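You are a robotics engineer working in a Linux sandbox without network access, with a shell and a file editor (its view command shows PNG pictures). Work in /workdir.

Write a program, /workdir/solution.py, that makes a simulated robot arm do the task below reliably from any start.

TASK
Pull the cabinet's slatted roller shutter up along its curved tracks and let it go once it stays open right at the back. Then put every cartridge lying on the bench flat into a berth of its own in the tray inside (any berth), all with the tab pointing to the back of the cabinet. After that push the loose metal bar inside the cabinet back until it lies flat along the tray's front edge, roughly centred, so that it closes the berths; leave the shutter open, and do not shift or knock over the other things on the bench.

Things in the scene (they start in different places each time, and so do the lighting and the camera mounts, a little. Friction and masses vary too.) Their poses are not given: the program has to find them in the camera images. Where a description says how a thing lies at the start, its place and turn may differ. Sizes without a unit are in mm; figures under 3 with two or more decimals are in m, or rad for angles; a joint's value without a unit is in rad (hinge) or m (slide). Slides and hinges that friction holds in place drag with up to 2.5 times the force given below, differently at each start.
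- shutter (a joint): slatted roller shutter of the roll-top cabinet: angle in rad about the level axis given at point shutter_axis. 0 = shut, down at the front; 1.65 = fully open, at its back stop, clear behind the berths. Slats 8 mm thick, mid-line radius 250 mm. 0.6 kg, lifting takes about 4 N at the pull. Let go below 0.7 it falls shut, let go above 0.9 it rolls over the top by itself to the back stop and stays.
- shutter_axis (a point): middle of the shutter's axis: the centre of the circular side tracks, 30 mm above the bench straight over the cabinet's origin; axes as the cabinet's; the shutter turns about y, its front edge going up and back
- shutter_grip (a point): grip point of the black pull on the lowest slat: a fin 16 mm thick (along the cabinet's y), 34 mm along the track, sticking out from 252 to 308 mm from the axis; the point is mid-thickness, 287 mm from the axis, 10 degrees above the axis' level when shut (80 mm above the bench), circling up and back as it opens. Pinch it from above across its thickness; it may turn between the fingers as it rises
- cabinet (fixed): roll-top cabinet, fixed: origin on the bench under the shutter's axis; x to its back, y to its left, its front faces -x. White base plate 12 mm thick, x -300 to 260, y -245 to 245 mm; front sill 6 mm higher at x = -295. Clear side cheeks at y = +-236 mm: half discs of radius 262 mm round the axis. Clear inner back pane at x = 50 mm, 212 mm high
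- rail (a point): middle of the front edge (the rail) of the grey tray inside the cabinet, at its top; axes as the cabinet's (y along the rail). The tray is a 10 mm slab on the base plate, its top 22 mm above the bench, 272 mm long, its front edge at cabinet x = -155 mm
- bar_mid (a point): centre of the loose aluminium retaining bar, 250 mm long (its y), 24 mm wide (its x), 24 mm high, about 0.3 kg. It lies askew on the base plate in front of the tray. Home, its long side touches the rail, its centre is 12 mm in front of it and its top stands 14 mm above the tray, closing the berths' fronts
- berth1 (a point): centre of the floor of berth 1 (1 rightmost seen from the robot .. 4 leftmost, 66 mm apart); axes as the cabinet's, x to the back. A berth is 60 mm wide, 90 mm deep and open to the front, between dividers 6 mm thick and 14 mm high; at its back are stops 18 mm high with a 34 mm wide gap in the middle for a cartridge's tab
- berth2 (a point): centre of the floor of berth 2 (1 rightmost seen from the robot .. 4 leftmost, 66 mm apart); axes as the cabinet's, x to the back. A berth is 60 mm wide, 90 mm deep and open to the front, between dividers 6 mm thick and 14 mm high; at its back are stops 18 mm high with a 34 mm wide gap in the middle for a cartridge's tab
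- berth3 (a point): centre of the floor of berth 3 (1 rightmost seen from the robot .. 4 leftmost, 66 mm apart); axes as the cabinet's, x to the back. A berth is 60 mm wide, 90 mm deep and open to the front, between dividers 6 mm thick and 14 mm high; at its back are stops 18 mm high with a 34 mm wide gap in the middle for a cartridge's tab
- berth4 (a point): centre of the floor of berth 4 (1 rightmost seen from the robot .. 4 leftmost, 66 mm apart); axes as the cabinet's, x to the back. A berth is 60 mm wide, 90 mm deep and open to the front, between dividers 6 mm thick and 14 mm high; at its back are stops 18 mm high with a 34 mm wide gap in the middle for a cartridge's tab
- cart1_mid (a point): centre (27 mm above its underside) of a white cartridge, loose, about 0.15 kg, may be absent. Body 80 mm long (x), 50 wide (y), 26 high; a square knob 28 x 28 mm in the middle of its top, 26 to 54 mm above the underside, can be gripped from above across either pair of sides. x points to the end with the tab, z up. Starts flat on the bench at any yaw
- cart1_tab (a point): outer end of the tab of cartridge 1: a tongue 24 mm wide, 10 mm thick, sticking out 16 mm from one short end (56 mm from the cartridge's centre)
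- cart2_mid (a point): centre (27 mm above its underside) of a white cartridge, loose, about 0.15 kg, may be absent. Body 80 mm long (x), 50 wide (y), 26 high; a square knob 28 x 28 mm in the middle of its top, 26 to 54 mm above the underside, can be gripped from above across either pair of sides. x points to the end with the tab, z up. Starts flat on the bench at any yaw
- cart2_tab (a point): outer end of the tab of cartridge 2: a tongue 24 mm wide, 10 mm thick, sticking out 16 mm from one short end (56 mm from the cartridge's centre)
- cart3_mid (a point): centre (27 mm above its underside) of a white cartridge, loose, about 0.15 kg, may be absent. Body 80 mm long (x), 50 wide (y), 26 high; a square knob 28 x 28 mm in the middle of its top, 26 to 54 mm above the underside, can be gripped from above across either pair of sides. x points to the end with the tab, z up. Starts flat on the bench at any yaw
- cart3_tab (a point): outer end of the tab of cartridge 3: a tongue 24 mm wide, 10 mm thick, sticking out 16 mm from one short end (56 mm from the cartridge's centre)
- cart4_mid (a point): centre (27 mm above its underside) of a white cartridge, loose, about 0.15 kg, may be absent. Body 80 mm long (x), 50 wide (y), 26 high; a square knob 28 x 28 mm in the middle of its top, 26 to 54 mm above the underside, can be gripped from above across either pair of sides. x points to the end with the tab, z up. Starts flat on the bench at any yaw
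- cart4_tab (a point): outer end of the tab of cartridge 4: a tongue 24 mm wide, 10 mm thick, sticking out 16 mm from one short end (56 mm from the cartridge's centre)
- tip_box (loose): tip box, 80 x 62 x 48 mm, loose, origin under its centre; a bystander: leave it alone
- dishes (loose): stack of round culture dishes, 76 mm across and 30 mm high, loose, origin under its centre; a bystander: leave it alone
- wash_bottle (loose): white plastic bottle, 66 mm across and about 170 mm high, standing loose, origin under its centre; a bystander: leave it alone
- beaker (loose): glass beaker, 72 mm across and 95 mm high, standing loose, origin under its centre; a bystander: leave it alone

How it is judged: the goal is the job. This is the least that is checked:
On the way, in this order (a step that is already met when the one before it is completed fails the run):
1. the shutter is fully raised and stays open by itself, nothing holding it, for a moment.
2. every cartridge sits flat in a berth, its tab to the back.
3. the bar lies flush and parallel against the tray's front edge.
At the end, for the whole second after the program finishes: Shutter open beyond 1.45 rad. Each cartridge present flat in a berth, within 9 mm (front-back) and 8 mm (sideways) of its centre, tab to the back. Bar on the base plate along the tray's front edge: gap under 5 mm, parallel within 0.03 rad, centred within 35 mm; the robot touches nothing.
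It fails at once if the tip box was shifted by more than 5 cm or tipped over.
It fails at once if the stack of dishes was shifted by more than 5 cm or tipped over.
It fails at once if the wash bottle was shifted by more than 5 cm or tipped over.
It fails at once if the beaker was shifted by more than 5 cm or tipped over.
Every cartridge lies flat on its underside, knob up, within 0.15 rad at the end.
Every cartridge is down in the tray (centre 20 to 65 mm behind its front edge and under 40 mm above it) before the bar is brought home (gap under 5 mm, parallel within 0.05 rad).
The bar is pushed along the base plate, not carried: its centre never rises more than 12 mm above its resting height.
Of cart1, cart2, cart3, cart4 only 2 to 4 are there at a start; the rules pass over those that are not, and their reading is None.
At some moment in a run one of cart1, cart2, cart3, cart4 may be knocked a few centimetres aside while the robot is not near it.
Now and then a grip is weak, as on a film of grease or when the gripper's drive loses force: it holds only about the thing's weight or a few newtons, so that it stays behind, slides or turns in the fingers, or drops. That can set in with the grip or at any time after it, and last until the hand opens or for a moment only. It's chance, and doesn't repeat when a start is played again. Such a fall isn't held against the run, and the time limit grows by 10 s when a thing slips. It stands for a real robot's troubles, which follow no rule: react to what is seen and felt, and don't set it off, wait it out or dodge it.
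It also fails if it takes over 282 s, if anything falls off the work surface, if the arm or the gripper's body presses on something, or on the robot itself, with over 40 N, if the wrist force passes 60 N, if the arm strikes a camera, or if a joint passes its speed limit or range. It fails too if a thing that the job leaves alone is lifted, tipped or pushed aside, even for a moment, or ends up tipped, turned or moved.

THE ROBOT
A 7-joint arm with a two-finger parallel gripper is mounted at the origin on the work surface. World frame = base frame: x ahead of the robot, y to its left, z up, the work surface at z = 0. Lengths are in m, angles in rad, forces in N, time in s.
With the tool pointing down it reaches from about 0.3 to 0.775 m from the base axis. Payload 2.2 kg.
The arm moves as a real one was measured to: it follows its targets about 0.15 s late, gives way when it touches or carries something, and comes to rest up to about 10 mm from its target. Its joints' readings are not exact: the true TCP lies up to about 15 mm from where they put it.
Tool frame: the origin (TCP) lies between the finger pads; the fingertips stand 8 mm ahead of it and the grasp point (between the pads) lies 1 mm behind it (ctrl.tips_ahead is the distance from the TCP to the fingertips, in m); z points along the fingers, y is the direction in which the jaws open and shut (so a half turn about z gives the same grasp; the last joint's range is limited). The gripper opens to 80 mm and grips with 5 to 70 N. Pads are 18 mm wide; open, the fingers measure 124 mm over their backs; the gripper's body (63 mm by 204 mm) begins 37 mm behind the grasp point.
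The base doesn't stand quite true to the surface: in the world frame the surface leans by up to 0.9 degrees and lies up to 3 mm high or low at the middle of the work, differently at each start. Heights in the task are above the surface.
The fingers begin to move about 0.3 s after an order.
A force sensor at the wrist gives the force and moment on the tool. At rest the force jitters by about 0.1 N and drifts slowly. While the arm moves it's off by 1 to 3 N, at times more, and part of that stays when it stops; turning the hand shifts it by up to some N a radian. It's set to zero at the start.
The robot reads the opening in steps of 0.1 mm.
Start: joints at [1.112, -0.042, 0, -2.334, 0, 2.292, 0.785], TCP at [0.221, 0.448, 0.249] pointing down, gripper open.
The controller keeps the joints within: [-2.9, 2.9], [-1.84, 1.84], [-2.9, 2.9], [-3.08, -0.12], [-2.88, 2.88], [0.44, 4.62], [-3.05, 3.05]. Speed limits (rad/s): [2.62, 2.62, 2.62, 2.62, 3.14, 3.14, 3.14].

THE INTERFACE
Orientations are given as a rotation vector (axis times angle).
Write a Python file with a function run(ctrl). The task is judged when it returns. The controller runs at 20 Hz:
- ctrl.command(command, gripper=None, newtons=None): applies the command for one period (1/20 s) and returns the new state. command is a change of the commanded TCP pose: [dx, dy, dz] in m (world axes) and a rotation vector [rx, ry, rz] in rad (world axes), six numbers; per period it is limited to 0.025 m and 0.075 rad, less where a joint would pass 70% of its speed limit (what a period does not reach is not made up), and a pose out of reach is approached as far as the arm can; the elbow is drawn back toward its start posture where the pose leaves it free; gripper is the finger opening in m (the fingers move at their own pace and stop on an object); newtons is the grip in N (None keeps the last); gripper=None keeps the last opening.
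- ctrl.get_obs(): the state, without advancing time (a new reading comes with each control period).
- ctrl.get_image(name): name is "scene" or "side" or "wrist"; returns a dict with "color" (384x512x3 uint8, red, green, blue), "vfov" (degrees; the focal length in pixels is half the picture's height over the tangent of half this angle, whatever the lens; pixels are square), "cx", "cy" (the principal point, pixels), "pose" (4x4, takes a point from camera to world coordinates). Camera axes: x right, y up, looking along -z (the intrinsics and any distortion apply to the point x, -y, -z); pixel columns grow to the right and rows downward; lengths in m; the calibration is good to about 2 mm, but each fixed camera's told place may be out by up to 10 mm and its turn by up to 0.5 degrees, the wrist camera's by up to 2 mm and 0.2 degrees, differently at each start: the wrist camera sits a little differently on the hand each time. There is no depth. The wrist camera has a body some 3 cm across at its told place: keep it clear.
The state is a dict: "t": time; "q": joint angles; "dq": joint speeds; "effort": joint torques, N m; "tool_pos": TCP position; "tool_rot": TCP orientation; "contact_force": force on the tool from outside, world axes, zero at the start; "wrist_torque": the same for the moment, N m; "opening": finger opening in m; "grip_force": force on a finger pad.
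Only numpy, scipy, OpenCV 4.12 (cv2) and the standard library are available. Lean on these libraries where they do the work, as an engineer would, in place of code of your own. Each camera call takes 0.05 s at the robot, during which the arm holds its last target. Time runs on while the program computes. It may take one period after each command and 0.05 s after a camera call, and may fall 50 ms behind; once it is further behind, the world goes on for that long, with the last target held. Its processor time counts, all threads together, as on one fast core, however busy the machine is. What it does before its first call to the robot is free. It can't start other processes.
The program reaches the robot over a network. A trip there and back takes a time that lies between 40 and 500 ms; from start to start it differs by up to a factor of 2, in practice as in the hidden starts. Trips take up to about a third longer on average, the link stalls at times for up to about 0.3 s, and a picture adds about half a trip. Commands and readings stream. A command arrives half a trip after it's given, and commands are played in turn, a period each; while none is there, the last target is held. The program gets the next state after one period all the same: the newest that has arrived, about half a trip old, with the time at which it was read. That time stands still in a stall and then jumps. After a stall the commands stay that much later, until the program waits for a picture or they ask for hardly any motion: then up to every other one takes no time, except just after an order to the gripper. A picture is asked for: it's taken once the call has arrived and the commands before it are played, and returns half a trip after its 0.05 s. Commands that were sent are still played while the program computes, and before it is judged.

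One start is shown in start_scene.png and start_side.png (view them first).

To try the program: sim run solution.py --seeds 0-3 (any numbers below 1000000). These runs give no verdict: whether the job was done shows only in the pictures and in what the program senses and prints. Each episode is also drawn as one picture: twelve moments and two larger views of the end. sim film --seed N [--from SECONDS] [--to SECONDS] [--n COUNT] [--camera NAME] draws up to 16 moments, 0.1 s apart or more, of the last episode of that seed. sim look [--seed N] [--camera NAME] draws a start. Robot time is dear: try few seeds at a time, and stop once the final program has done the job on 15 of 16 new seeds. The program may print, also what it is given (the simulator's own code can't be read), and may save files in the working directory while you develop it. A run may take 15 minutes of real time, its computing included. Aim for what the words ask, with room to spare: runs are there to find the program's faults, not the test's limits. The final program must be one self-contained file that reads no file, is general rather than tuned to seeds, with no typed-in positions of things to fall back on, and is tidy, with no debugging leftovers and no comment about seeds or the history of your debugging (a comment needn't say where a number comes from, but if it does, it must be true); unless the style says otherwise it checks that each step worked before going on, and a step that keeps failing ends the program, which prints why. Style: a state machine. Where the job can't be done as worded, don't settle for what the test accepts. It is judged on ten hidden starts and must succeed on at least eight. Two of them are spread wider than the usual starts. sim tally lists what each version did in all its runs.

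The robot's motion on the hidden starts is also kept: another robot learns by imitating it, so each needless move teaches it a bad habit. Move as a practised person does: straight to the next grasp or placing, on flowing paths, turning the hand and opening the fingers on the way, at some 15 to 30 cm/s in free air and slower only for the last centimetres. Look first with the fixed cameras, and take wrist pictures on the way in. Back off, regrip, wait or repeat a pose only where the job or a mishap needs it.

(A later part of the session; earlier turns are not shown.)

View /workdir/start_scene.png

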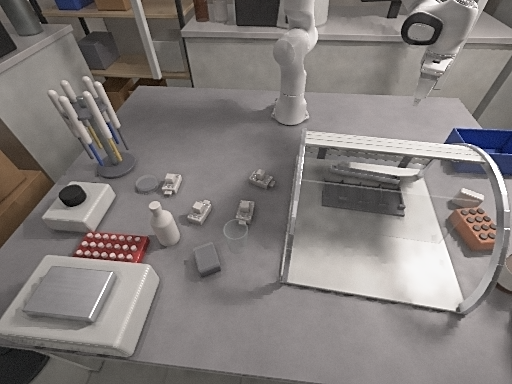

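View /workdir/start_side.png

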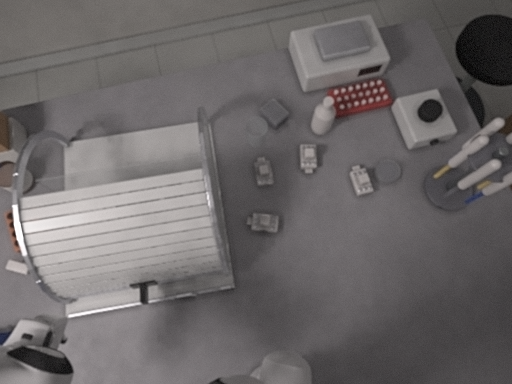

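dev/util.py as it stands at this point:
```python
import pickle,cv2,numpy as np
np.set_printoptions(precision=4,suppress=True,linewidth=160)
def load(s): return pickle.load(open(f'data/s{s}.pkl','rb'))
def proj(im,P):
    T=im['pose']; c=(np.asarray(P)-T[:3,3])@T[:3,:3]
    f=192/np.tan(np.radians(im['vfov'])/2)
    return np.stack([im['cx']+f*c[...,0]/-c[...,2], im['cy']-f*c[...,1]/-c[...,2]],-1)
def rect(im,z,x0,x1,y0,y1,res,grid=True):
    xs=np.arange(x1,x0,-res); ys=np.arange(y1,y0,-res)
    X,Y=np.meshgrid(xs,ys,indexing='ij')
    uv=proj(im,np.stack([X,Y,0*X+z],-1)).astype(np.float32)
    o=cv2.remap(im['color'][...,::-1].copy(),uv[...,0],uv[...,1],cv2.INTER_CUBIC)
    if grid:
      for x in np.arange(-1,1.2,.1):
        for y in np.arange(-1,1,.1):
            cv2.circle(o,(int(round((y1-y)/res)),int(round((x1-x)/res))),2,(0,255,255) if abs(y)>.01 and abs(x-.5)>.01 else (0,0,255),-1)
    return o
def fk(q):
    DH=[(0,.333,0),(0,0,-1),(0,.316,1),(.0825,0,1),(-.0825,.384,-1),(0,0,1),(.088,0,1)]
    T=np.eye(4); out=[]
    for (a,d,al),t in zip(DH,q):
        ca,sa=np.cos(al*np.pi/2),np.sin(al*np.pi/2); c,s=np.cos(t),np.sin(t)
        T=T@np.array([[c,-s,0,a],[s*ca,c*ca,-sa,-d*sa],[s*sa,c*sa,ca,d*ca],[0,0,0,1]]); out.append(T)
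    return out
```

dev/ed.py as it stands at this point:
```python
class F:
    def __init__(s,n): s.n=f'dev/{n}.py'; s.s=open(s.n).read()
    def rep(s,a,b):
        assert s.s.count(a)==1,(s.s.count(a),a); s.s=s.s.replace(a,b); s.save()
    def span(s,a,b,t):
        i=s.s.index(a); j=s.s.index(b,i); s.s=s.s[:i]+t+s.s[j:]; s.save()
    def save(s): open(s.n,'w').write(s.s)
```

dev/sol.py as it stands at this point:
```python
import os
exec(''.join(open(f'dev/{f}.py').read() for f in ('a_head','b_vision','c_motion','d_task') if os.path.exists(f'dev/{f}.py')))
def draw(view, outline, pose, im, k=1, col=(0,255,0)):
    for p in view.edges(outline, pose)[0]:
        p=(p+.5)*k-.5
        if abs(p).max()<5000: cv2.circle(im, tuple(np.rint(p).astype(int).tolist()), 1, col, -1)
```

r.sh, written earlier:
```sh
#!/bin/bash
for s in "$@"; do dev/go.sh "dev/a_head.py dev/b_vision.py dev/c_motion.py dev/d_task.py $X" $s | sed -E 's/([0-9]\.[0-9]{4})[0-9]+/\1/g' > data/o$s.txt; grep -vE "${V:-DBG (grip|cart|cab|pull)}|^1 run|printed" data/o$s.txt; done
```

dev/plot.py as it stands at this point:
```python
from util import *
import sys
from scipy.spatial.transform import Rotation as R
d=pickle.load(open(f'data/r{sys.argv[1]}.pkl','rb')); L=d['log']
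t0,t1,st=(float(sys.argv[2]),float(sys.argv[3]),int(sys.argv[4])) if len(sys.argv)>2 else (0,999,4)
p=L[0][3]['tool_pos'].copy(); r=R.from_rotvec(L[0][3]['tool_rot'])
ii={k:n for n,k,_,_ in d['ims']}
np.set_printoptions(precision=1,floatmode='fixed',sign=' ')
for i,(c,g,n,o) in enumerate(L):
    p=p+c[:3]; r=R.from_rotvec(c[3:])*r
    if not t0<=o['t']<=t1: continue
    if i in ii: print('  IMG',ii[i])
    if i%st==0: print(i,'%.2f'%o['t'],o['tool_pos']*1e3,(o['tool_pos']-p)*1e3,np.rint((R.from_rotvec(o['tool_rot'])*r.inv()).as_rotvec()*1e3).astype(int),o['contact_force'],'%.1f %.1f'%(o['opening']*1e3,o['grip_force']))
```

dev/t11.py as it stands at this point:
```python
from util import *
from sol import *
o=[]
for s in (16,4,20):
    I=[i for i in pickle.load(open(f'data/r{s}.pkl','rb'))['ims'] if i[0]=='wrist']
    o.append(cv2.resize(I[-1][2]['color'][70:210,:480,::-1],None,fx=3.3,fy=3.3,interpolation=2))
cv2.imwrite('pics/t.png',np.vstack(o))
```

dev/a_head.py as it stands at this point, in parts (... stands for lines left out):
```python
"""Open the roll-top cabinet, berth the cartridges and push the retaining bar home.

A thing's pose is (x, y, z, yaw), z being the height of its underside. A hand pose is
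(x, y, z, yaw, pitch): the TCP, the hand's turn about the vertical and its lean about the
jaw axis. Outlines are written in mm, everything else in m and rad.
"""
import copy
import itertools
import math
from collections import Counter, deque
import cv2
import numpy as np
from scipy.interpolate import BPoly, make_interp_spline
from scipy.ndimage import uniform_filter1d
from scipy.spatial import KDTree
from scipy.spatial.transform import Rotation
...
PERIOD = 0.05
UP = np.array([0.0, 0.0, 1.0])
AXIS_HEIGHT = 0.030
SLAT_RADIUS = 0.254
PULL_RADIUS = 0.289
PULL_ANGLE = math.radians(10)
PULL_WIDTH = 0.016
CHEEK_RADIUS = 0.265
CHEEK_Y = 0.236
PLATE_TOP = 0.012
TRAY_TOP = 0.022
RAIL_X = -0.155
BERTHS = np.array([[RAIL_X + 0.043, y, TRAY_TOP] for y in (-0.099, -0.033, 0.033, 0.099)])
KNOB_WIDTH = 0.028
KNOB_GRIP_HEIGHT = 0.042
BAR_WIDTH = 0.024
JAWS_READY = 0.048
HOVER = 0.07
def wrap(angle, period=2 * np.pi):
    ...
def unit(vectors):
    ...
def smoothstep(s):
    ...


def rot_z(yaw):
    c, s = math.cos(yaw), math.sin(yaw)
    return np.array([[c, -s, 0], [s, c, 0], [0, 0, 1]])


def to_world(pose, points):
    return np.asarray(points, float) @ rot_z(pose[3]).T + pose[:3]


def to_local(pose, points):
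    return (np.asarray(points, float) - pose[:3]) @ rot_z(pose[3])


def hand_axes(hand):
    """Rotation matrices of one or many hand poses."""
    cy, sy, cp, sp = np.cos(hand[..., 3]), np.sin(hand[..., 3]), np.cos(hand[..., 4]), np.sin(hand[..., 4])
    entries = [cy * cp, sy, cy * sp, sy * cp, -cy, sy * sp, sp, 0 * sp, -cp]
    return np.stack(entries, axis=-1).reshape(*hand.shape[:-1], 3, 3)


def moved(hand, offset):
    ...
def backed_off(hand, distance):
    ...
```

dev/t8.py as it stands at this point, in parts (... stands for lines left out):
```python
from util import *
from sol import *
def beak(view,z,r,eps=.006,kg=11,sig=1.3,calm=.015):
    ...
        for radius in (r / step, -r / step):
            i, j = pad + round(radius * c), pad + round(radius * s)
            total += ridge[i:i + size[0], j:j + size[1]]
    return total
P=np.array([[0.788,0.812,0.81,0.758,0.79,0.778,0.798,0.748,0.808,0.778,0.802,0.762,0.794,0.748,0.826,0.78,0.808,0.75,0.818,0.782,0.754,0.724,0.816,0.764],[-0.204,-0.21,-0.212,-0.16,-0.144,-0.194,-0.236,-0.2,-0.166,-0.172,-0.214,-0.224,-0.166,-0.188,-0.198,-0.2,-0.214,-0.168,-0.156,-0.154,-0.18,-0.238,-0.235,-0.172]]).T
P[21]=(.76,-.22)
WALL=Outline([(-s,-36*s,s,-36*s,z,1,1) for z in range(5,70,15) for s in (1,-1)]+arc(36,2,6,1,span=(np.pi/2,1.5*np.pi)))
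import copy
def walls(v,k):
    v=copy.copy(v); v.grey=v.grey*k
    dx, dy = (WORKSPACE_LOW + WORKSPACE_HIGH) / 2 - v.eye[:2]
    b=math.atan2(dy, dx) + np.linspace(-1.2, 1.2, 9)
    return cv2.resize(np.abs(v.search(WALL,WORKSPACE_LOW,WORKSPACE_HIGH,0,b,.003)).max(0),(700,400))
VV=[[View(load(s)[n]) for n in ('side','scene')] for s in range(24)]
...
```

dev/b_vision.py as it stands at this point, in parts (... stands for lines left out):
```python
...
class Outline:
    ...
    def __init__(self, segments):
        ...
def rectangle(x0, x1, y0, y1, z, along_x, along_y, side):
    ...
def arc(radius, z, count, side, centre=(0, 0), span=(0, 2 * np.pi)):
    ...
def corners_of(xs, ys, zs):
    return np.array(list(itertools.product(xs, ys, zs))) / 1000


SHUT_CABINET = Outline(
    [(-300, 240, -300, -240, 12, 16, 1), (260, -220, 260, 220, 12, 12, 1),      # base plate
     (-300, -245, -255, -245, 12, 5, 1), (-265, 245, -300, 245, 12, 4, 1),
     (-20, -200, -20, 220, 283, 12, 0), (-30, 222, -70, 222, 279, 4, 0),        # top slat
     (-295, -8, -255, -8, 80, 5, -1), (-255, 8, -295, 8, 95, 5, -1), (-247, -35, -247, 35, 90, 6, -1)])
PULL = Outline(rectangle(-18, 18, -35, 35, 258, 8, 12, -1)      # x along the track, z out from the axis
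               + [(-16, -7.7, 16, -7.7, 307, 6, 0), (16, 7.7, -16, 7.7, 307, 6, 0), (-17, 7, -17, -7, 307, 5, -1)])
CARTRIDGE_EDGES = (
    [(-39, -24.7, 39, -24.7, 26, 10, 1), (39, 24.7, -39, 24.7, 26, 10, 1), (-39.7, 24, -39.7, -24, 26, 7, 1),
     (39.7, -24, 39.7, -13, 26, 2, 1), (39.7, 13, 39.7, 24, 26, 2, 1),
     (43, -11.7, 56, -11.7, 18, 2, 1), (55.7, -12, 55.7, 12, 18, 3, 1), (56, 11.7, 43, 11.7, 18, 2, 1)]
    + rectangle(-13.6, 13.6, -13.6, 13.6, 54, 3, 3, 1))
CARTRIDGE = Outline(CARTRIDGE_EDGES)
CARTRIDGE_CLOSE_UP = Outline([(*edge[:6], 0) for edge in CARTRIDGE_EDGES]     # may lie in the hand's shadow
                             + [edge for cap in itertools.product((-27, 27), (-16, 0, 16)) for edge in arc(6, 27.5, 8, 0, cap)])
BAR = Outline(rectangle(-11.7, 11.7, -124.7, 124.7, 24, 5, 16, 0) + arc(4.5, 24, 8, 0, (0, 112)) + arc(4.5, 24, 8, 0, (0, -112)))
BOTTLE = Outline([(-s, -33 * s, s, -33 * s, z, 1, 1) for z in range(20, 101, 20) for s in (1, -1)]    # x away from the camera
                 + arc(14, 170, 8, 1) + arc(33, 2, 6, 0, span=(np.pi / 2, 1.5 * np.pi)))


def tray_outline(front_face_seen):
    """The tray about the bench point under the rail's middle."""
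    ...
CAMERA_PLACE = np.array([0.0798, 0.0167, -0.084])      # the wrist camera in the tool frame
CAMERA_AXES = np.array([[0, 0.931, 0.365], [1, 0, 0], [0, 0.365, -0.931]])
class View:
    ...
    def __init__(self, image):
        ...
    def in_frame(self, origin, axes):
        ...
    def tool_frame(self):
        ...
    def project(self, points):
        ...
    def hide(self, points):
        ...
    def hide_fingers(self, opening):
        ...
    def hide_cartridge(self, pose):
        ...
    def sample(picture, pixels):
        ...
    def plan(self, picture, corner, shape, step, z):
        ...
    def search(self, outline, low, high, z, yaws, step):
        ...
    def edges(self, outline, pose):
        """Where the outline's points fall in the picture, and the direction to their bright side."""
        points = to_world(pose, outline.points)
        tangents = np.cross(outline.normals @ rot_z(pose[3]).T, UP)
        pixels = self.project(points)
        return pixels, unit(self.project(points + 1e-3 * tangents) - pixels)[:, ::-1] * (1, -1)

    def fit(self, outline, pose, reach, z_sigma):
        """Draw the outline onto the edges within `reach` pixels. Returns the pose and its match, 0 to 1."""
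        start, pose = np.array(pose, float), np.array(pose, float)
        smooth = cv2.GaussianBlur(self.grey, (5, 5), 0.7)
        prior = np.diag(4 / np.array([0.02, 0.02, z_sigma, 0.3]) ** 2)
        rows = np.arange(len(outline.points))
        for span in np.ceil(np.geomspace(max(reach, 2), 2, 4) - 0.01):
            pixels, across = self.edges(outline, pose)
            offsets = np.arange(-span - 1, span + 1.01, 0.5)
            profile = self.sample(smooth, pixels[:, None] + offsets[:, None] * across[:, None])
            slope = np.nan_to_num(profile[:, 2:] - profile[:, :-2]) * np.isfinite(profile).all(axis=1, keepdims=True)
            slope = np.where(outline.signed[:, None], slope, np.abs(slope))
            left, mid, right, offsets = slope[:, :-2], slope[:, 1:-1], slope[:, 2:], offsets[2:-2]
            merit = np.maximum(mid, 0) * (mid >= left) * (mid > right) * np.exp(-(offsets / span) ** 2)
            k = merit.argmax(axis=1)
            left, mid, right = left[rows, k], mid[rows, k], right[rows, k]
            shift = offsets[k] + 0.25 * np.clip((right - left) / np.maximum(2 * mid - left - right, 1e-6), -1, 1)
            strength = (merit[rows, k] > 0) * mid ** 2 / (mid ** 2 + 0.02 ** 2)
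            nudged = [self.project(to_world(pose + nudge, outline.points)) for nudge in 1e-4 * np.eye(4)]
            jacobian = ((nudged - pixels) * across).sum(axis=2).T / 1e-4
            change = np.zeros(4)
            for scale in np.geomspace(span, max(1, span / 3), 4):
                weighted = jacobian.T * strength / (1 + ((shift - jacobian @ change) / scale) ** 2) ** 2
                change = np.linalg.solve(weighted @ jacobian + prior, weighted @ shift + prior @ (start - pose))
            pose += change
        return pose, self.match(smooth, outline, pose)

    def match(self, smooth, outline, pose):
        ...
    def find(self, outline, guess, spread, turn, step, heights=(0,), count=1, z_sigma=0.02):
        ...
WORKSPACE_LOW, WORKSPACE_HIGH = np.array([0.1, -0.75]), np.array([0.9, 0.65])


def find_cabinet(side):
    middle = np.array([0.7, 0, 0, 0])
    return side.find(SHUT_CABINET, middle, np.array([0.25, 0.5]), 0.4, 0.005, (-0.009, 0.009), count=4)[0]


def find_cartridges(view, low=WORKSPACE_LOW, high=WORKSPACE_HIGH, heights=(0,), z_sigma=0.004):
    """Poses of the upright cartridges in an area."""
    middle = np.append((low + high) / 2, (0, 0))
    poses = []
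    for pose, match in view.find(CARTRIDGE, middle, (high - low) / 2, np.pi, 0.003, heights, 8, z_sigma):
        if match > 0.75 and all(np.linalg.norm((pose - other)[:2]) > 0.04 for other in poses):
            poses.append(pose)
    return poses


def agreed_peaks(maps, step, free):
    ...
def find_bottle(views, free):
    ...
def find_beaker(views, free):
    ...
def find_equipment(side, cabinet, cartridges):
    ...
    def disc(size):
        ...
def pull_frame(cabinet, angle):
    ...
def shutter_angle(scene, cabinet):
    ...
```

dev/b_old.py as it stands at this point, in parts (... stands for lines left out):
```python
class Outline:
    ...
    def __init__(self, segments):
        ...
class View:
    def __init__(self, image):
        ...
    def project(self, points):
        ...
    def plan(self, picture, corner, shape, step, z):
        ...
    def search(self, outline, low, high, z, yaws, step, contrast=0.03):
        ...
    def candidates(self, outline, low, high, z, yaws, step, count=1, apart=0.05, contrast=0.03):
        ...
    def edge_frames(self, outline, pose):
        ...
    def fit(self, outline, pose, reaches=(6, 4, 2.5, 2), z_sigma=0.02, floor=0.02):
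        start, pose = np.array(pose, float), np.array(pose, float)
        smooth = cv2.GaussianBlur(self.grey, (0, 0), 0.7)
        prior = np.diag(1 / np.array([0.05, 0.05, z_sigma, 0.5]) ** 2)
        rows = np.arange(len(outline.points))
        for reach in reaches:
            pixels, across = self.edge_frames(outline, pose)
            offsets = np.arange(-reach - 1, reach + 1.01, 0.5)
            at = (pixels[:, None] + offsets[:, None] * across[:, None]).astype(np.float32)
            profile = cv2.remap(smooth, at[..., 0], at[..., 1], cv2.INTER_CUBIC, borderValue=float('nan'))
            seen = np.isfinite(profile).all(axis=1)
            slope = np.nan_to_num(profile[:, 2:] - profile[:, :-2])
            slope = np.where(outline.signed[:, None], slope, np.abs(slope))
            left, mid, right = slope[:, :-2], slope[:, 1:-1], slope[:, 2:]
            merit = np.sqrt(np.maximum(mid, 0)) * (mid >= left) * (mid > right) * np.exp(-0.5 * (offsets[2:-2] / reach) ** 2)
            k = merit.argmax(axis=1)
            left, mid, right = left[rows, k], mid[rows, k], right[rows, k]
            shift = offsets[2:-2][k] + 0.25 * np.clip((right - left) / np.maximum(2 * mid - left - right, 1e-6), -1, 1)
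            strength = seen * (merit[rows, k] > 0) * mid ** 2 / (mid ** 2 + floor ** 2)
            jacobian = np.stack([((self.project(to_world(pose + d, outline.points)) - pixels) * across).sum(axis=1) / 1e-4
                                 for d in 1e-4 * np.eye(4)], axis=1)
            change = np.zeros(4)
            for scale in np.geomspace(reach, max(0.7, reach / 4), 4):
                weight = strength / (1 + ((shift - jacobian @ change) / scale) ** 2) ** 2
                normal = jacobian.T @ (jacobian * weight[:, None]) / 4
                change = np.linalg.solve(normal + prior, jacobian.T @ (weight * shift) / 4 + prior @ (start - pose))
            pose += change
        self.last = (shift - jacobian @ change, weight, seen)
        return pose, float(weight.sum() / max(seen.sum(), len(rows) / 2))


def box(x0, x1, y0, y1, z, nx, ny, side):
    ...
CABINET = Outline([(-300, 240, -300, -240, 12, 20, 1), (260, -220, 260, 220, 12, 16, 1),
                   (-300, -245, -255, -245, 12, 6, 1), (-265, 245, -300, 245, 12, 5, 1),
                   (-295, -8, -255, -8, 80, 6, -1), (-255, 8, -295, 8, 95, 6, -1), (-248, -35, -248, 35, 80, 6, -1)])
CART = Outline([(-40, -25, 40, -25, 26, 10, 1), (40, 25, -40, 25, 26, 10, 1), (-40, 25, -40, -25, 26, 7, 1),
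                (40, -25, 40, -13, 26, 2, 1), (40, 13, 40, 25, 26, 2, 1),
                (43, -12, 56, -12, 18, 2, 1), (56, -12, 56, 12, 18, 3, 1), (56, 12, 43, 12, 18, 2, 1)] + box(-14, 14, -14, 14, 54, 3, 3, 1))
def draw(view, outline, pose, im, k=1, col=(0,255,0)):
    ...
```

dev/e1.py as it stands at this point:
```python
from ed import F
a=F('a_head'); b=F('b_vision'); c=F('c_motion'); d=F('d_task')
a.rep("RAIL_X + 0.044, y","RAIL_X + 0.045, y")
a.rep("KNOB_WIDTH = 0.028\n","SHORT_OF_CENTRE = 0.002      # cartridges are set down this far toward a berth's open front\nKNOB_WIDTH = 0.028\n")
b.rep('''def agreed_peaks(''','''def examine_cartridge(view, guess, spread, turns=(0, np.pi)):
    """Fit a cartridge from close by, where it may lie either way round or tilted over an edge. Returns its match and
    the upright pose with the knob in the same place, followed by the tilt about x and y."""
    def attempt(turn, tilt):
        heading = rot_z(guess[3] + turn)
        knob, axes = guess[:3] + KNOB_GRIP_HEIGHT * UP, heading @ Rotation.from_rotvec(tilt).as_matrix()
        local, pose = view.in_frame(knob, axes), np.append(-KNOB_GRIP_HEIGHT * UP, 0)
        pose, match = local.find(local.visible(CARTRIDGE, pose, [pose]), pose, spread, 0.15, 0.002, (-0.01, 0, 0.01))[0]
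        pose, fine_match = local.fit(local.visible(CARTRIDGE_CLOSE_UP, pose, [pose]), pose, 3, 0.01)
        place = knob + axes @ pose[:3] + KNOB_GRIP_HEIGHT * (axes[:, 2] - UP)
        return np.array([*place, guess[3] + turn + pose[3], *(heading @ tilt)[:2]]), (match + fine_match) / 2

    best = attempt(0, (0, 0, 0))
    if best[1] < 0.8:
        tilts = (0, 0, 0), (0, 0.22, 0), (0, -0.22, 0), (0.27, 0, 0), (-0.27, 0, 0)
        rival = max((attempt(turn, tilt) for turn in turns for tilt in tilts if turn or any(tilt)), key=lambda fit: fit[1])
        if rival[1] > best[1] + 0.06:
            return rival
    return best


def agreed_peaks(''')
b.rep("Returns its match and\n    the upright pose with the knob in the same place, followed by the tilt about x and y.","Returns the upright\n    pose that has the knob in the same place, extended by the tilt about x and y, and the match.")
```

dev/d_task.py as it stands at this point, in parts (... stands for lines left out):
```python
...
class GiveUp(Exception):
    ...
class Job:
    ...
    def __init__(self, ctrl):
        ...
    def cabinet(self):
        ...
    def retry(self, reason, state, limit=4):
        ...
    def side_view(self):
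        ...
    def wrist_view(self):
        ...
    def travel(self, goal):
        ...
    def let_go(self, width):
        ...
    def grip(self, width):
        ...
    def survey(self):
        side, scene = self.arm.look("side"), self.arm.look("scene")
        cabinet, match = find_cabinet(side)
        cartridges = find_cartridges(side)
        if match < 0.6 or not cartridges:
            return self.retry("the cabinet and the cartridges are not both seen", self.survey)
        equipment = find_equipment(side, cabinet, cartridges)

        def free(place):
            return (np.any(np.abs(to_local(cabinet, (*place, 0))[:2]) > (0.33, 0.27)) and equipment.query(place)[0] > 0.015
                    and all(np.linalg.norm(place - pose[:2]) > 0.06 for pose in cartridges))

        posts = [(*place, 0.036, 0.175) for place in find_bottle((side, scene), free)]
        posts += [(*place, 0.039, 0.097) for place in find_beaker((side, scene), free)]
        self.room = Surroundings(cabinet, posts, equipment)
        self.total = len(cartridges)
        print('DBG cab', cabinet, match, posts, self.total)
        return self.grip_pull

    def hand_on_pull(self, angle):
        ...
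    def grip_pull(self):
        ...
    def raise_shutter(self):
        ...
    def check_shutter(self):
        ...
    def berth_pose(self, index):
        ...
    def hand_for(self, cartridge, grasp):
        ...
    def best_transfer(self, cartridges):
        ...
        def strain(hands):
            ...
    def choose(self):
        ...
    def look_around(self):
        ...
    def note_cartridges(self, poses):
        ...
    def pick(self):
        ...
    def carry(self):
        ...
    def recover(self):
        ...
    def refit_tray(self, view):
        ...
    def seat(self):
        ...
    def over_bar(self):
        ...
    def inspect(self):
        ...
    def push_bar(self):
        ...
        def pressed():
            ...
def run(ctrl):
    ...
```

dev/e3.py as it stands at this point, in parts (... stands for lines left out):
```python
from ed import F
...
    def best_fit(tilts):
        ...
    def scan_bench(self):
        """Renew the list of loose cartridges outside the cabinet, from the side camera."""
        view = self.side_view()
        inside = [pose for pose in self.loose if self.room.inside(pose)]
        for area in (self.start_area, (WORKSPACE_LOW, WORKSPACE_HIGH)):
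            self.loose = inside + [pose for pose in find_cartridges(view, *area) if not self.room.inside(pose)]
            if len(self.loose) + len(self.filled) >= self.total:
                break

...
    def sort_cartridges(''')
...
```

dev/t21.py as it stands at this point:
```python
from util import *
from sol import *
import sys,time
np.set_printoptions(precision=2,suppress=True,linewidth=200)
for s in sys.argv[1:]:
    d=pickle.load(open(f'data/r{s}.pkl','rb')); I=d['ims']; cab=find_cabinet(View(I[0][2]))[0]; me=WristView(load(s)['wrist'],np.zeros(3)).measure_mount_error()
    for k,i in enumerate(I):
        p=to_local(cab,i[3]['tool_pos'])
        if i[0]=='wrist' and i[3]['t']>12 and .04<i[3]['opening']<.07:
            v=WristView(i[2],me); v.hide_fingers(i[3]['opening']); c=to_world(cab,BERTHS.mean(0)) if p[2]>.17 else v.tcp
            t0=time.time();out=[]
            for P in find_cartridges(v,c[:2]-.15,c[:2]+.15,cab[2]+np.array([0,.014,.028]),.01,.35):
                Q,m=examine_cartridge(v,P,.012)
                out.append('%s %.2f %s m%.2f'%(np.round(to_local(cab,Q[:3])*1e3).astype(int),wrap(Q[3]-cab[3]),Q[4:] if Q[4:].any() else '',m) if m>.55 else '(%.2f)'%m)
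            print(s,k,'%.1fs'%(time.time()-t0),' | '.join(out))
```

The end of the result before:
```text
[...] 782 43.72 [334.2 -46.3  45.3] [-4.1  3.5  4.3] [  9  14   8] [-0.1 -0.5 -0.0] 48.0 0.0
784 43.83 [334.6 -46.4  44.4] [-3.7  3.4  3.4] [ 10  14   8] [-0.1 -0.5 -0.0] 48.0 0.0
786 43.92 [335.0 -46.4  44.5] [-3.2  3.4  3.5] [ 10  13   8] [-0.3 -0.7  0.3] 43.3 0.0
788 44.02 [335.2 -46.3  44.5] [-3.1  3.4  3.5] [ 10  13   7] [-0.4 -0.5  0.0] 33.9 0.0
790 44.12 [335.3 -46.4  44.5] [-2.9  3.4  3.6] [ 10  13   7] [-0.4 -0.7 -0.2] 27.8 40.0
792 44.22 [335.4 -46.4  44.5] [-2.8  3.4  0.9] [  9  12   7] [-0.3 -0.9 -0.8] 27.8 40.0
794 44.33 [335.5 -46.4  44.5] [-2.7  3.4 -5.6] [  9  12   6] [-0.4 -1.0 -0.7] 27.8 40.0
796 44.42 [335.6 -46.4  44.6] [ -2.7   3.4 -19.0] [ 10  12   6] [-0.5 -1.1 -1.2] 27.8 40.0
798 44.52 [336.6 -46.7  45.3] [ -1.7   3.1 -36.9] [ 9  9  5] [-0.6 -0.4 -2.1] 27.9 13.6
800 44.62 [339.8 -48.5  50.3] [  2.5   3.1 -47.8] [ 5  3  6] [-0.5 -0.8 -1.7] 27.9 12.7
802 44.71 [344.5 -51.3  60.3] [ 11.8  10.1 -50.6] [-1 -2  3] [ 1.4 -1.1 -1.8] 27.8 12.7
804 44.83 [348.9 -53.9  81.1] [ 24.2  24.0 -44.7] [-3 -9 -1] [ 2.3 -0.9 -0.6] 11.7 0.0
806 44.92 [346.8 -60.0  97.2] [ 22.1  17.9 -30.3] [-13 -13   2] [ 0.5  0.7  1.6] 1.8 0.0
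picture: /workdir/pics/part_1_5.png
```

```bash
cd /workdir && sed -i "s/^PLAN=.*/PLAN={'raise_shutter':[31],'carry':[34,0,44]}/" dev/inject.py && X=dev/inject.py V='DBG (cab|grip|held|tray)' dev/r.sh 6 | cut -c1-400
```

```text
seed 6: ran (94.12 s, 8.25 s of it while the program computed)
  peaks (forces smoothed over 0.04 s; joint_speed as a share of its limit): {'wrist_N': 13.49, 'joint_speed': 0.54}
    DBG pull [ 0.0052 -0.0046 -0.001   0.0064] 0.9332
    DBG inject 7.3
    8.6 s: the pull slipped out of the fingers; trying again
    DBG shutter 0.9512
    DBG pull [ 0.0382 -0.0052 -0.0118  0.0054] 0.7664
    DBG choice [ 0.5688 -0.2563  0.0003  1.7464] 2 [0. 0.] 0.1404 [0.0584, 0.0896]
    DBG cart [0.018  0.033  0.0039 0.0764] [0.2166 0.0384] 0.5144
    DBG near [(array([-0.0962, -0.4183, -0.0033]), array([1.813, 0.   , 0.   ]), 0.8152), (array([-0.1646, -0.3629, -0.0027]), array([0.4213, 0.    , 0.    ]), 0.8173), (array([-0.0178, -0.3762, -0.0026]), array([-2.0623,  0.    ,  0.    ]), 0.7596)]
    22.0 s: the cartridge is not where it was; trying again
    DBG choice [ 0.5839 -0.2111  0.0074  1.813 ] 2 [0.   0.07] 0.1468 [0.0308, 0.0764]
    DBG cart [ 0.001   0.0002  0.0016 -0.0018] [0. 0.] 0.7998
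    DBG inject 26.9167
    28.1 s: the cartridge slipped out of the fingers; trying again
    DBG near [(array([-0.1104, -0.102 ,  0.0114]), array([-0.0092,  0.    ,  0.    ]), 0.4923), (array([-0.1277,  0.0133,  0.0338]), array([-0.065,  0.   ,  0.   ]), 0.4322), (array([-0.1087, -0.0369,  0.007 ]), array([6.267, 0.   , 0.   ]), 0.4624)]
    DBG choice [ 0.451  -0.3145  0.0003  0.246 ] 2 [0. 0.] -0.0077 [0.1254, 0.1785]
    DBG cart [-0.0017 -0.0122  0.0094  0.011 ] [0. 0.] 0.8427
    DBG seat [ 0.001  -0.0005 -0.0001  0.004   0.0053] [-0.5397  0.4066  2.5701]
    DBG choice [ 0.5189 -0.1408  0.0002  0.4447] 3 [1.5708 0.42  ] 0.6805 [0.0339, 0.1548]
    DBG cart [-0.0027 -0.012   0.0081  0.0148] [0. 0.] 0.7489
    DBG inject 47.9333
    DBG seat [ 0.0006 -0.0001  0.0064 -0.0037  0.0019] [-0.4018  0.1364  0.8378]
    50.9 s: the cartridge slipped out of the fingers; trying again
    DBG near [(array([-0.1037,  0.1103,  0.0485]), array([3.1235, 0.    , 0.    ]), 0.5127)]
    DBG choice [ 0.668  -0.1603  0.0003 -2.0917] 1 [3.1416 0.35  ] 1.2409 [0.0269, 0.0105]
    DBG cart [-0.0018 -0.0116  0.0105  0.0162] [0. 0.] 0.7887
    DBG seat [ 0.0008 -0.0002 -0.0022  0.0011 -0.0002] [-0.1936 -0.2914  2.5453]
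    63.9 s: a cartridge is not seen lying upright; trying again
    DBG placed 1 [-0.0017  0.0021  0.0031] -0.0045 [0. 0.] 0.8501
    DBG placed 2 [ 0.0027 -0.0015  0.0022] 0.0348 [0. 0.] 0.8825
    DBG near [(array([-0.1072,  0.0315,  0.024 ]), array([0.0221, 0.    , 0.    ]), 0.8824), (array([-0.1117, -0.0309,  0.0251]), array([-0.0174,  0.    ,  0.    ]), 0.8500), (array([-0.1167,  0.097 ,  0.0131]), array([-0.0094,  0.    ,  0.    ]), 0.4028), (array([-0.1397,  0.0802,  0.0499]), array([3.1363, 0.    , 0.    ]), 0.4261), (array([-0.1469,  0.0318,  0.0199]), array([-0.0482,  0.    ,  0
    70.7 s: a cartridge does not sit in its berth; trying again
    70.7 s: a cartridge is not seen lying upright; trying again
    DBG placed 1 [-0.002   0.002   0.0031] -0.0055 [0. 0.] 0.8444
    DBG placed 2 [ 0.0024 -0.0017  0.0021] 0.0335 [0. 0.] 0.8830
    DBG near [(array([-0.1076,  0.0313,  0.0241]), array([0.0228, 0.    , 0.    ]), 0.8829), (array([-0.1173, -0.029 ,  0.0319]), array([-0.0302,  0.    ,  0.    ]), 0.7694), (array([-0.1487,  0.0801,  0.0489]), array([0.0044, 0.    , 0.    ]), 0.4158), (array([-0.116 ,  0.097 ,  0.0128]), array([-0.0059,  0.    ,  0.    ]), 0.4010), (array([-0.1479,  0.031 ,  0.0212]), array([-0.0216,  0.    ,  0
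    78.0 s: a cartridge does not sit in its berth; trying again
    78.0 s: a cartridge is not seen lying upright; trying again
    DBG placed 1 [-0.0019  0.0017  0.0024] -0.0087 [0. 0.] 0.8645
    DBG placed 2 [ 0.0023 -0.0017  0.0023] 0.0321 [0. 0.] 0.8800
    DBG near [(array([-0.1077,  0.0313,  0.0243]), array([0.0222, 0.    , 0.    ]), 0.8794), (array([-0.112 , -0.0313,  0.0247]), array([-0.0184,  0.    ,  0.    ]), 0.8555), (array([-0.1182,  0.096 ,  0.0148]), array([-0.0078,  0.    ,  0.    ]), 0.4066), (array([-0.1479,  0.0806,  0.0469]), array([0.0075, 0.    , 0.    ]), 0.4082), (array([-0.1473,  0.0313,  0.022 ]), array([-0.0328,  0.    ,  0
    85.0 s: a cartridge does not sit in its berth; trying again
    85.0 s: a cartridge is not seen lying upright; trying again
    DBG placed 1 [-0.0024  0.0019  0.0031] -0.0103 [0. 0.] 0.8715
    DBG placed 2 [ 0.002  -0.0017  0.0024] 0.0331 [0. 0.] 0.8608
    DBG near [(array([-0.1079,  0.0313,  0.0242]), array([0.023, 0.   , 0.   ]), 0.8604), (array([-0.1124, -0.0311,  0.0251]), array([-0.0201,  0.    ,  0.    ]), 0.8712), (array([-0.1481,  0.0801,  0.0491]), array([-0.0266,  0.    ,  0.    ]), 0.4253), (array([-0.1478,  0.0323,  0.0226]), array([-0.0571,  0.    ,  0.    ]), 0.4227)]
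    92.3 s: a cartridge does not sit in its berth; trying again
    Stopped: a cartridge is not seen lying upright
seed 6 drawn, picture: /workdir/pics/film_69_6.png
```

```bash
cd /workdir && cat > dev/show.py <<'E'
from util import *
import sys
d=pickle.load(open(f'data/r{sys.argv[1]}.pkl','rb')); W=[tuple(map(float,a.split('-'))) for a in sys.argv[2:]]; o=[]
for k,(n,_,im,ob) in enumerate(d['ims']):
    if any(a<=ob['t']<=b for a,b in W):
        x=im['color'][...,::-1].copy(); cv2.putText(x,'#%d t%.1f'%(k,ob['t']),(5,20),0,.6,(0,255,255),2); o.append(x)
while len(o)%3: o.append(o[0]*0)
cv2.imwrite('pics/t.png',np.vstack([np.hstack(o[i:i+3]) for i in range(0,len(o),3)]))
E
python dev/show.py 6 8-9.5 12-19 26-30 48-53 68-71
```

View /workdir/pics/t.png

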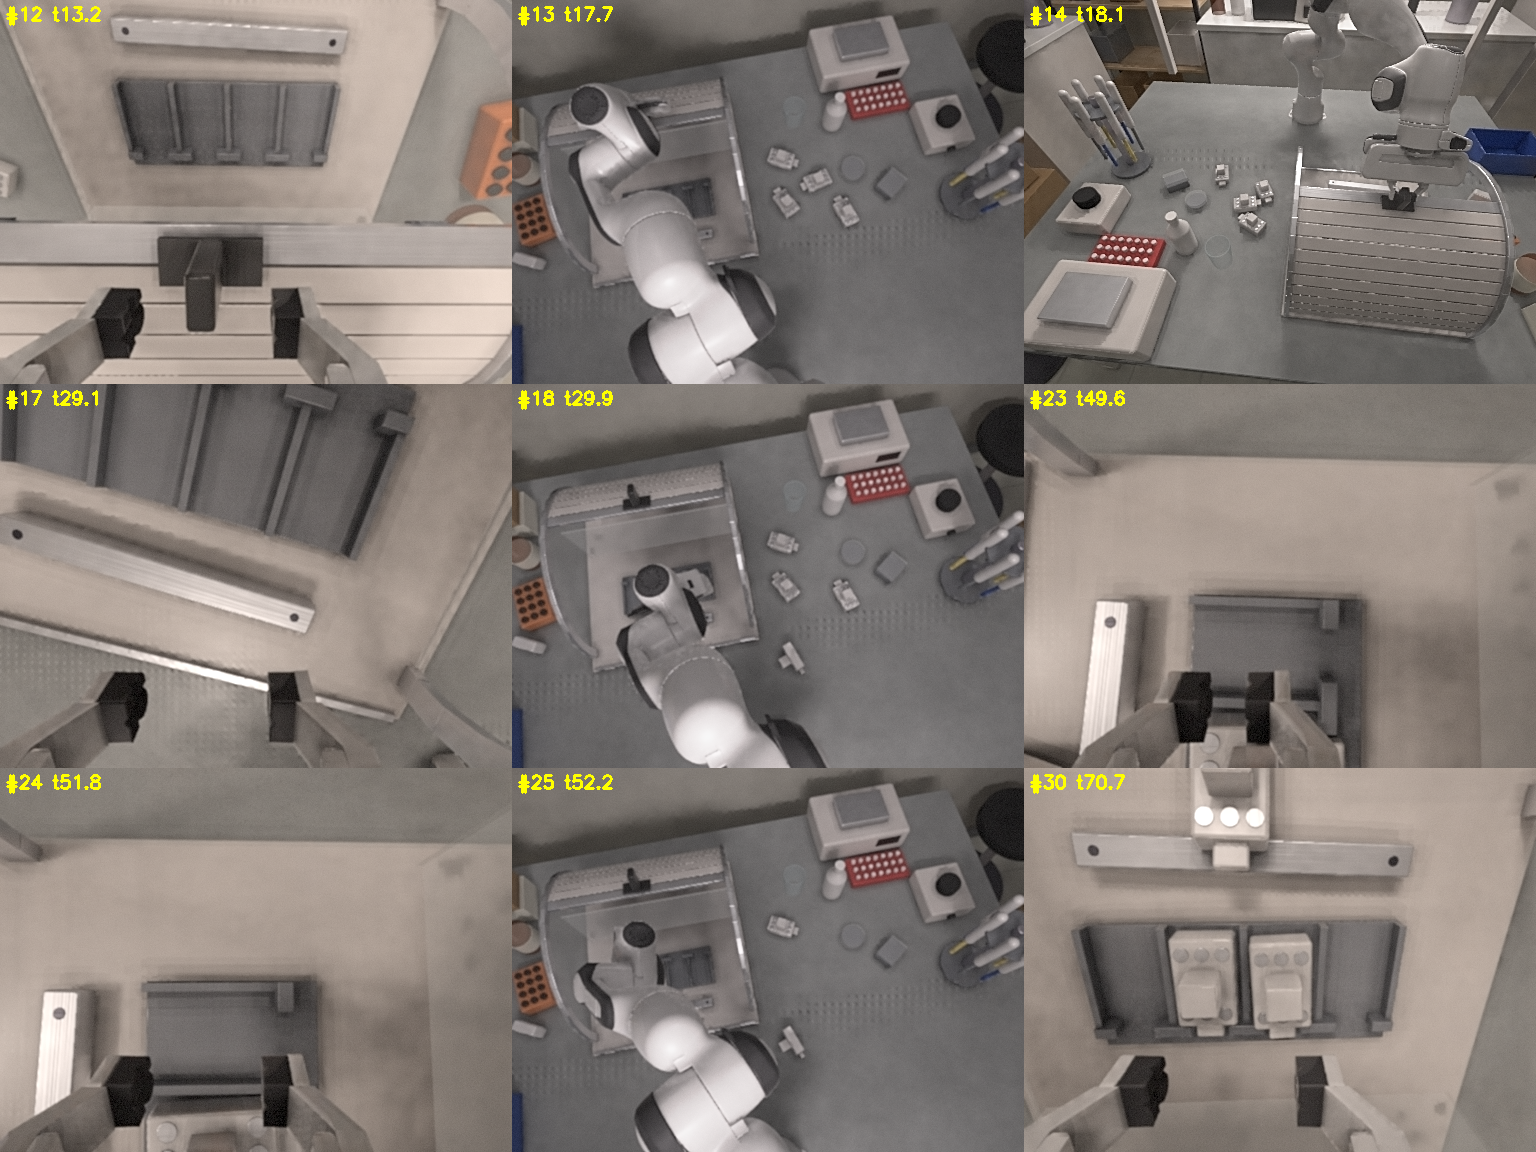

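```bash
cd /workdir && cp data/r6.pkl data/r1006.pkl; cat > dev/e5.py <<'E'
from ed import F
a=F('a_head'); b=F('b_vision'); c=F('c_motion'); d=F('d_task')
a.span("A thing's pose is","import copy",'''A thing's pose is (x, y, z, yaw), z being the height of its underside; a tilted thing has two more
entries, its turn about the world's x and y. A hand pose is (x, y, z, yaw, pitch): the TCP, the hand's
turn about the vertical and its lean about the jaw axis. Outlines are written in mm, all else in m and rad.
"""
''')
a.span("def to_world(","def hand_axes(",'''def axes_of(pose):
    upright = rot_z(pose[3])
    return upright if len(pose) == 4 else cv2.Rodrigues(np.append(pose[4:], 0))[0] @ upright


def to_world(pose, points):
    return np.asarray(points, float) @ axes_of(pose).T + pose[:3]


def to_local(pose, points):
    return (np.asarray(points, float) - pose[:3]) @ axes_of(pose)


''')
b.rep("outline.normals @ rot_z(pose[3]).T, UP)","outline.normals, UP) @ axes_of(pose).T")
b.rep("np.array([0.02, 0.02, z_sigma, 0.3]) ** 2","np.array([0.02, 0.02, z_sigma, 0.3, 0.3, 0.3][:len(pose)]) ** 2")
b.rep("1e-4 * np.eye(4)]","1e-4 * np.eye(len(pose))]")
b.rep("change = np.zeros(4)","change = np.zeros(len(pose))")
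b.rep("BAR = Outline(","""TIPPED_CARTRIDGE = Outline(rectangle(-39.7, 39.7, -39.7, -14.3, 50, 9, 4, 1)     # on its side, about the knob, which points along y
                           + rectangle(-13.6, 13.6, -10, 13.6, 39, 5, 5, 1)[1:])
BAR = Outline(""")
b.span("def find_cartridges(","def agreed_peaks(",'''def find_all(view, outline, low=WORKSPACE_LOW, high=WORKSPACE_HIGH, heights=(0,), z_sigma=0.004, least=0.75):
    """Poses of the things with this outline in an area."""
    middle = np.append((low + high) / 2, (0, 0))
    poses = []
    for pose, match in view.find(outline, middle, (high - low) / 2, np.pi, 0.003, heights, 8, z_sigma):
        if match > least and all(math.dist(pose[:2], other[:2]) > 0.04 for other in poses):
            poses.append(pose)
    return poses


def examine_cartridge(view, guess, spread, turns=(0, np.pi)):
    """Fit a cartridge from close by, where it may lie either way round or tilted over an edge. Returns pose and match."""
    def best_fit(tilts, heights):
        fits = []
        for turn, tilt, height in itertools.product(turns, tilts, heights):
            pose = np.array([0, 0, 0, guess[3] + turn, *tilt])
            pose[:3] = to_world(guess, 0.027 * UP) - to_world(pose, 0.027 * UP)
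            coarse, fine = (view.visible(outline, pose, [pose]) for outline in (CARTRIDGE, CARTRIDGE_CLOSE_UP))
            offset, _ = view.in_frame(pose[:3], axes_of(pose)).find(coarse, np.zeros(4), spread, 0.15, 0.002, (height,), 1, 0.006)[0]
            pose[:4] = *to_world(pose, offset[:3]), pose[3] + offset[3]
            pose, coarse_match = view.fit(coarse, pose, 4 if tilt else 2, 0.006)
            pose, fine_match = view.fit(fine, pose, 3, 0.01)
            match = (coarse_match + fine_match) / 2
            evidence = (match - 0.5) * len(coarse.points)
            fits.append((evidence, pose, match))
        return max(fits, key=lambda fit: fit[0])[1:]

    flat = best_fit([()], (-0.009, 0, 0.009))
    if flat[1] > 0.78:
        return flat
    tilts = [tuple(angle * axis) for axis in rot_z(guess[3]).T[:2, :2] for angle in (-0.45, -0.22, 0.22, 0.45)]
    tilted = best_fit(tilts, (-0.005, 0.008))
    return tilted if tilted[1] > flat[1] + 0.08 and np.linalg.norm(tilted[0][4:]) > 0.12 else flat


''')
d.rep("cartridges = find_cartridges(side)","cartridges = find_all(side, CARTRIDGE)")
d.rep("find_cartridges(view, *area)","find_all(view, CARTRIDGE, *area)")
E
python dev/e5.py; sed -i 's/find_cartridges(v,/find_all(v,CARTRIDGE,/; s/load(s)\[/load(int(s)%1000)[/' dev/t21.py; python dev/t21.py 1000 0 7 1006 4 44 5| cut -c1-260
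cat > dev/t22.py <<'E'
from util import *
from sol import *
import sys,time
np.set_printoptions(precision=3,suppress=True,linewidth=200)
for s in sys.argv[1:]:
    I=pickle.load(open(f'data/r{s}.pkl','rb'))['ims']
    for k,i in enumerate(I):
        if i[0]=='side':
            R=View(i[2]).find(TIPPED_CARTRIDGE,np.array([.5,-.05,0,0]),np.array([.4,.7]),np.pi,.003,(0,),8,.004)
        elif i[0]=='wrist' and i[3]['opening']>.04:
            v=WristView(i[2],np.zeros(3)); v.hide_fingers(i[3]['opening']); R=v.find(TIPPED_CARTRIDGE,np.append(v.tcp[:2],(0.008,0)),.17,np.pi,.003,(0,.014,.028),8,.01)
        else: continue
        print(s,k,i[0],*['%s %.2f'%r for r in R[:2]])
E
python dev/t22.py 1006 0 | cut -c1-140
```

```text
1000 6 0.7s [-310 -451   11] -1.27  m0.85 | (0.40)
1000 9 0.2s [ -41 -512   11] -3.04  m0.87 | [-169 -595   13] -1.63  m0.84
1000 12 0.2s [ -77 -345   13] -1.23  m0.82
1000 15 0.2s [ -37 -512   14] -3.04  m0.80
1000 18 1.4s [-98  23  42] 0.02  m0.89 | [-97 -41  41] 0.02  m0.87 | [ -96 -105   39] 0.01  m0.85 | [-151   95   35] 0.01 [-0.03 -0.22] m0.93 | (0.46)
1000 19 1.4s [-99 -40  42] 0.01  m0.85 | [-103   21   46] 0.03  m0.75 | [ -97 -105   38] 0.01  m0.85 | (0.43)
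0 6 0.8s [-310 -451   11] -1.27  m0.85 | (0.38)
0 9 0.3s [ -41 -512   12] -3.04  m0.88 | [-169 -595   12] -1.63  m0.83
0 12 0.6s [ -77 -345   13] -1.23  m0.82 | (0.32)
0 15 0.2s [ -38 -512   14] -3.04  m0.81
0 18 1.1s [-98  23  41] 0.02  m0.89 | [-100   91   39] 0.03  m0.88 | [-97 -41  41] 0.02  m0.88 | (0.45) | (0.44)
0 19 1.2s [-101   23   38] 0.04  m0.86 | [-149 -102   36] 0.05 [-0.02 -0.25] m0.86 | (0.47)
0 22 1.4s [-98  23  42] 0.02  m0.90 | [-97 -41  41] 0.02  m0.87 | [-100   91   40] 0.02  m0.88 | [ -96 -106   40] 0.00  m0.84 | (0.38) | (0.35)
7 6 0.2s [-124 -400    1] -2.01  m0.88
7 9 0.2s [  87 -525    3] 2.78  m0.86
7 12 1.2s [-127  -44   31] -0.00  m0.86 | [-96  24  37] 0.02  m0.73 | (0.46)
7 13 1.7s [-128  -45   30] 0.01  m0.72 | [-96  25  31] 0.03  m0.72 | (0.44)
7 16 1.1s [-101  -40   32] -0.01  m0.84 | [-96  27  31] 0.02  m0.85 | (0.46) | (0.37)
1006 12 1.9s (0.49) | (0.42) | (0.40) | (0.44)
1006 15 0.6s [ -94 -423    2] 1.84  m0.82 | [-163 -367    2] 0.44  m0.81 | [ -16 -381    2] -2.04  m0.76
1006 16 0.6s [ -93 -423    3] 1.83  m0.80 | [-162 -368    3] 0.48  m0.82 | [ -15 -382    2] -2.04  m0.75
1006 17 1.3s (0.45) | (0.46) | (0.49)
1006 19 0.1s [-226 -541    4] 0.28  m0.86
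1006 22 0.6s [-163 -366    3] 0.48  m0.73
1006 24 1.2s (0.52) | (0.42)
1006 26 0.2s [ -13 -382    5] -2.05  m0.80
1006 30 1.4s [-104   21   28] 0.04  m0.88 | [-108  -41   29] 0.01  m0.85 | (0.40) | (0.52)
1006 32 1.3s [-105   21   28] 0.04  m0.88 | [-108  -41   29] 0.00  m0.85 | (0.53) | (0.42)
1006 34 1.5s [-104   21   28] 0.04  m0.88 | [-108  -42   29] 0.00  m0.85 | (0.53) | (0.44)
1006 36 1.5s [-105   21   28] 0.05  m0.86 | [-108  -41   29] 0.00  m0.87 | (0.50) | (0.41)
4 5 1.3s [-133 -522   14] -1.64  m0.75 | [   8 -434   11] 3.02  m0.87 | (0.36)
4 8 0.3s [   9 -435   13] 3.01  m0.86 | [   5 -339   10] -0.53  m0.79
4 11 0.2s [-245 -677   13] 2.89  m0.85
4 12 0.1s 
4 13 0.2s [-232 -685   13] 2.92  m0.79
4 16 0.2s [   7 -337   12] -0.52  m0.85
4 19 0.4s [-94 -36  35] 0.01  m0.84 | [-97  30  32] -0.02  m0.80 | [ -92 -103   34] 0.00  m0.84 | [-94  95  33] 0.02  m0.80
44 6 0.3s [-360 -544   15] -0.62  m0.84 | [-204 -445   13] -2.46  m0.78
44 9 0.7s [-199 -448   13] -2.50  m0.86 | [-153 -346    5] 0.06  m0.76
44 12 0.3s [-151 -347   12] 0.09  m0.82 | [ -20 -292   14] -2.92  m0.83
44 15 1.2s [ -18 -295   12] -2.90  m0.77 | (0.30)
44 18 0.8s [-101  -35   34] -0.01  m0.89 | [-101  -95   33] -0.03  m0.91 | [-102   34   28] 0.01  m0.83 | [-101   98   29] 0.01  m0.88 | (0.37)
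5 7 2.1s (0.40) | (0.36) | (0.43) | (0.40)
5 10 0.2s [-125 -370    2] -1.53  m0.83
5 11 1.5s [-127    8   41] 0.01  m0.55 | (0.54) | (0.47)
5 12 0.9s [-298 -281    2] -0.28  m0.87 | (0.36) | (0.35)
5 13 1.5s [-283 -290    0] -0.27  m0.90 | (0.40) | (0.41) | (0.36)
5 14 1.9s [-282 -289    1] -0.26  m0.89 | (0.38) | (0.38) | (0.38)
5 15 1.5s [-267 -305    0] -0.27  m0.86 | (0.39) | (0.34)
5 16 0.8s [-266 -304    1] -0.27  m0.89 | (0.47)
5 17 0.8s [-261 -305    1] 2.86  m0.86 | (0.35)
5 20 0.2s [-122 -625    0] -2.27  m0.87
5 23 1.1s [-99  24  33] 0.01  m0.89 | [-100  -37   29] 0.01  m0.90 | (0.50) | (0.37)
1006 0 side [ 0.671 -0.162  0.    -2.05 ] 0.67 [ 0.452 -0.322  0.    -2.828] 0.67
1006 2 wrist [0.358 0.427 0.037 1.663] 0.37 [ 0.387  0.43   0.039 -3.154] 0.35
1006 3 wrist [0.436 0.203 0.044 1.551] 0.66 [0.481 0.2   0.01  1.555] 0.65
1006 12 wrist [ 0.505  0.13   0.007 -1.578] 0.50 [ 0.538  0.127  0.008 -1.601] 0.48
1006 13 side [ 0.671 -0.162  0.    -2.046] 0.67 [ 0.451 -0.322  0.    -2.825] 0.66
1006 15 wrist [ 0.655 -0.169  0.036 -2.071] 0.64 [ 0.585 -0.211  0.023 -2.895] 0.50
1006 16 wrist [ 0.658 -0.167  0.035 -2.059] 0.43 [ 0.615 -0.155  0.01   1.152] 0.37
1006 17 wrist [ 0.52   0.133  0.025 -1.613] 0.53 [ 0.555  0.209  0.03  -1.612] 0.50
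1006 18 side [ 0.301 -0.086  0.     0.311] 0.94 [ 0.451 -0.322  0.    -2.821] 0.67
1006 19 wrist [ 0.481 -0.314  0.03  -1.208] 0.39 [ 0.498 -0.321  0.024  0.51 ] 0.33
1006 21 side [ 0.301 -0.087  0.     0.325] 0.94 [ 0.671 -0.162  0.    -2.045] 0.68
1006 22 wrist [ 0.507 -0.17  -0.001 -2.655] 0.42 [ 0.516 -0.151  0.02   0.683] 0.40
1006 24 wrist [ 0.491  0.319  0.01  -0.049] 0.54 [ 0.597  0.324  0.014 -0.008] 0.43
1006 25 side [ 0.301 -0.087  0.     0.319] 0.93 [ 0.671 -0.162  0.    -2.047] 0.66
1006 26 wrist [ 0.685 -0.179  0.012 -2.073] 0.44 [ 0.638 -0.153  0.012  1.068] 0.40
1006 28 side [ 0.301 -0.087  0.     0.327] 0.85 [ 0.318 -0.138 -0.    -2.821] 0.61
1006 29 side [ 0.301 -0.087  0.     0.322] 0.94 [ 0.428  0.226 -0.     0.024] 0.65
1006 30 wrist [0.487 0.197 0.007 1.551] 0.62 [0.481 0.163 0.032 1.499] 0.51
1006 31 side [ 0.301 -0.087  0.     0.32 ] 0.94 [ 0.428  0.225 -0.     0.016] 0.65
1006 32 wrist [0.487 0.197 0.01  1.513] 0.60 [ 0.587  0.221  0.    -3.119] 0.51
1006 33 side [ 0.301 -0.087  0.     0.321] 0.94 [ 0.428  0.226 -0.     0.027] 0.65
1006 34 wrist [0.488 0.197 0.005 1.55 ] 0.59 [ 0.542  0.182  0.004 -1.595] 0.52
1006 35 side [ 0.301 -0.087  0.     0.321] 0.94 [ 0.428  0.225 -0.     0.038] 0.64
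1006 36 wrist [0.488 0.197 0.009 1.517] 0.56 [0.481 0.164 0.033 1.512] 0.51
0 0 side [ 0.522  0.62  -0.    -2.08 ] 0.61 [ 0.382 -0.747  0.     1.804] 0.59
0 2 wrist [0.36  0.299 0.007 1.483] 0.32 [0.383 0.327 0.035 1.491] 0.28
0 3 wrist [0.509 0.128 0.011 1.491] 0.54 [ 0.423  0.079  0.018 -1.641] 0.42
0 4 side [ 0.526  0.628  0.    -1.955] 0.66 [ 0.46  -0.748  0.     1.975] 0.60
0 6 wrist [ 0.345 -0.28   0.043  0.232] 0.60 [ 0.383 -0.277  0.01  -1.328] 0.36
0 8 side [ 0.526  0.628  0.    -1.971] 0.66 [ 0.381 -0.747 -0.     1.81 ] 0.59
0 9 wrist [ 0.485 -0.411  0.037 -0.154] 0.44 [ 0.481 -0.444  0.038 -1.626] 0.39
0 11 side [ 0.522  0.62  -0.    -2.092] 0.61 [ 0.461 -0.749  0.     1.996] 0.59
0 12 wrist [ 0.593 -0.21   0.025 -2.877] 0.53 [ 0.545 -0.176  0.022  3.066] 0.36
0 14 side [ 0.522  0.62  -0.    -2.074] 0.62 [ 0.382 -0.747  0.     1.822] 0.59
0 15 wrist [ 0.615 -0.347  0.009  0.026] 0.38 [ 0.642 -0.387  0.043 -3.138] 0.35
0 17 side [ 0.526  0.628  0.    -1.983] 0.67 [ 0.523  0.057  0.    -0.076] 0.61
0 18 wrist [0.59  0.084 0.021 3.079] 0.57 [0.505 0.181 0.04  1.488] 0.54
0 19 wrist [0.498 0.17  0.014 1.503] 0.53 [ 0.54   0.142  0.037 -1.639] 0.50
0 21 side [ 0.526  0.628  0.    -1.963] 0.66 [ 0.381 -0.747 -0.     1.815] 0.60
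0 22 wrist [ 0.588  0.084  0.023 -3.203] 0.56 [0.507 0.205 0.032 1.494] 0.54
0 23 wrist [ 0.567  0.089  0.025 -3.216] 0.51 [ 0.586  0.088  0.024 -1.644] 0.51
```

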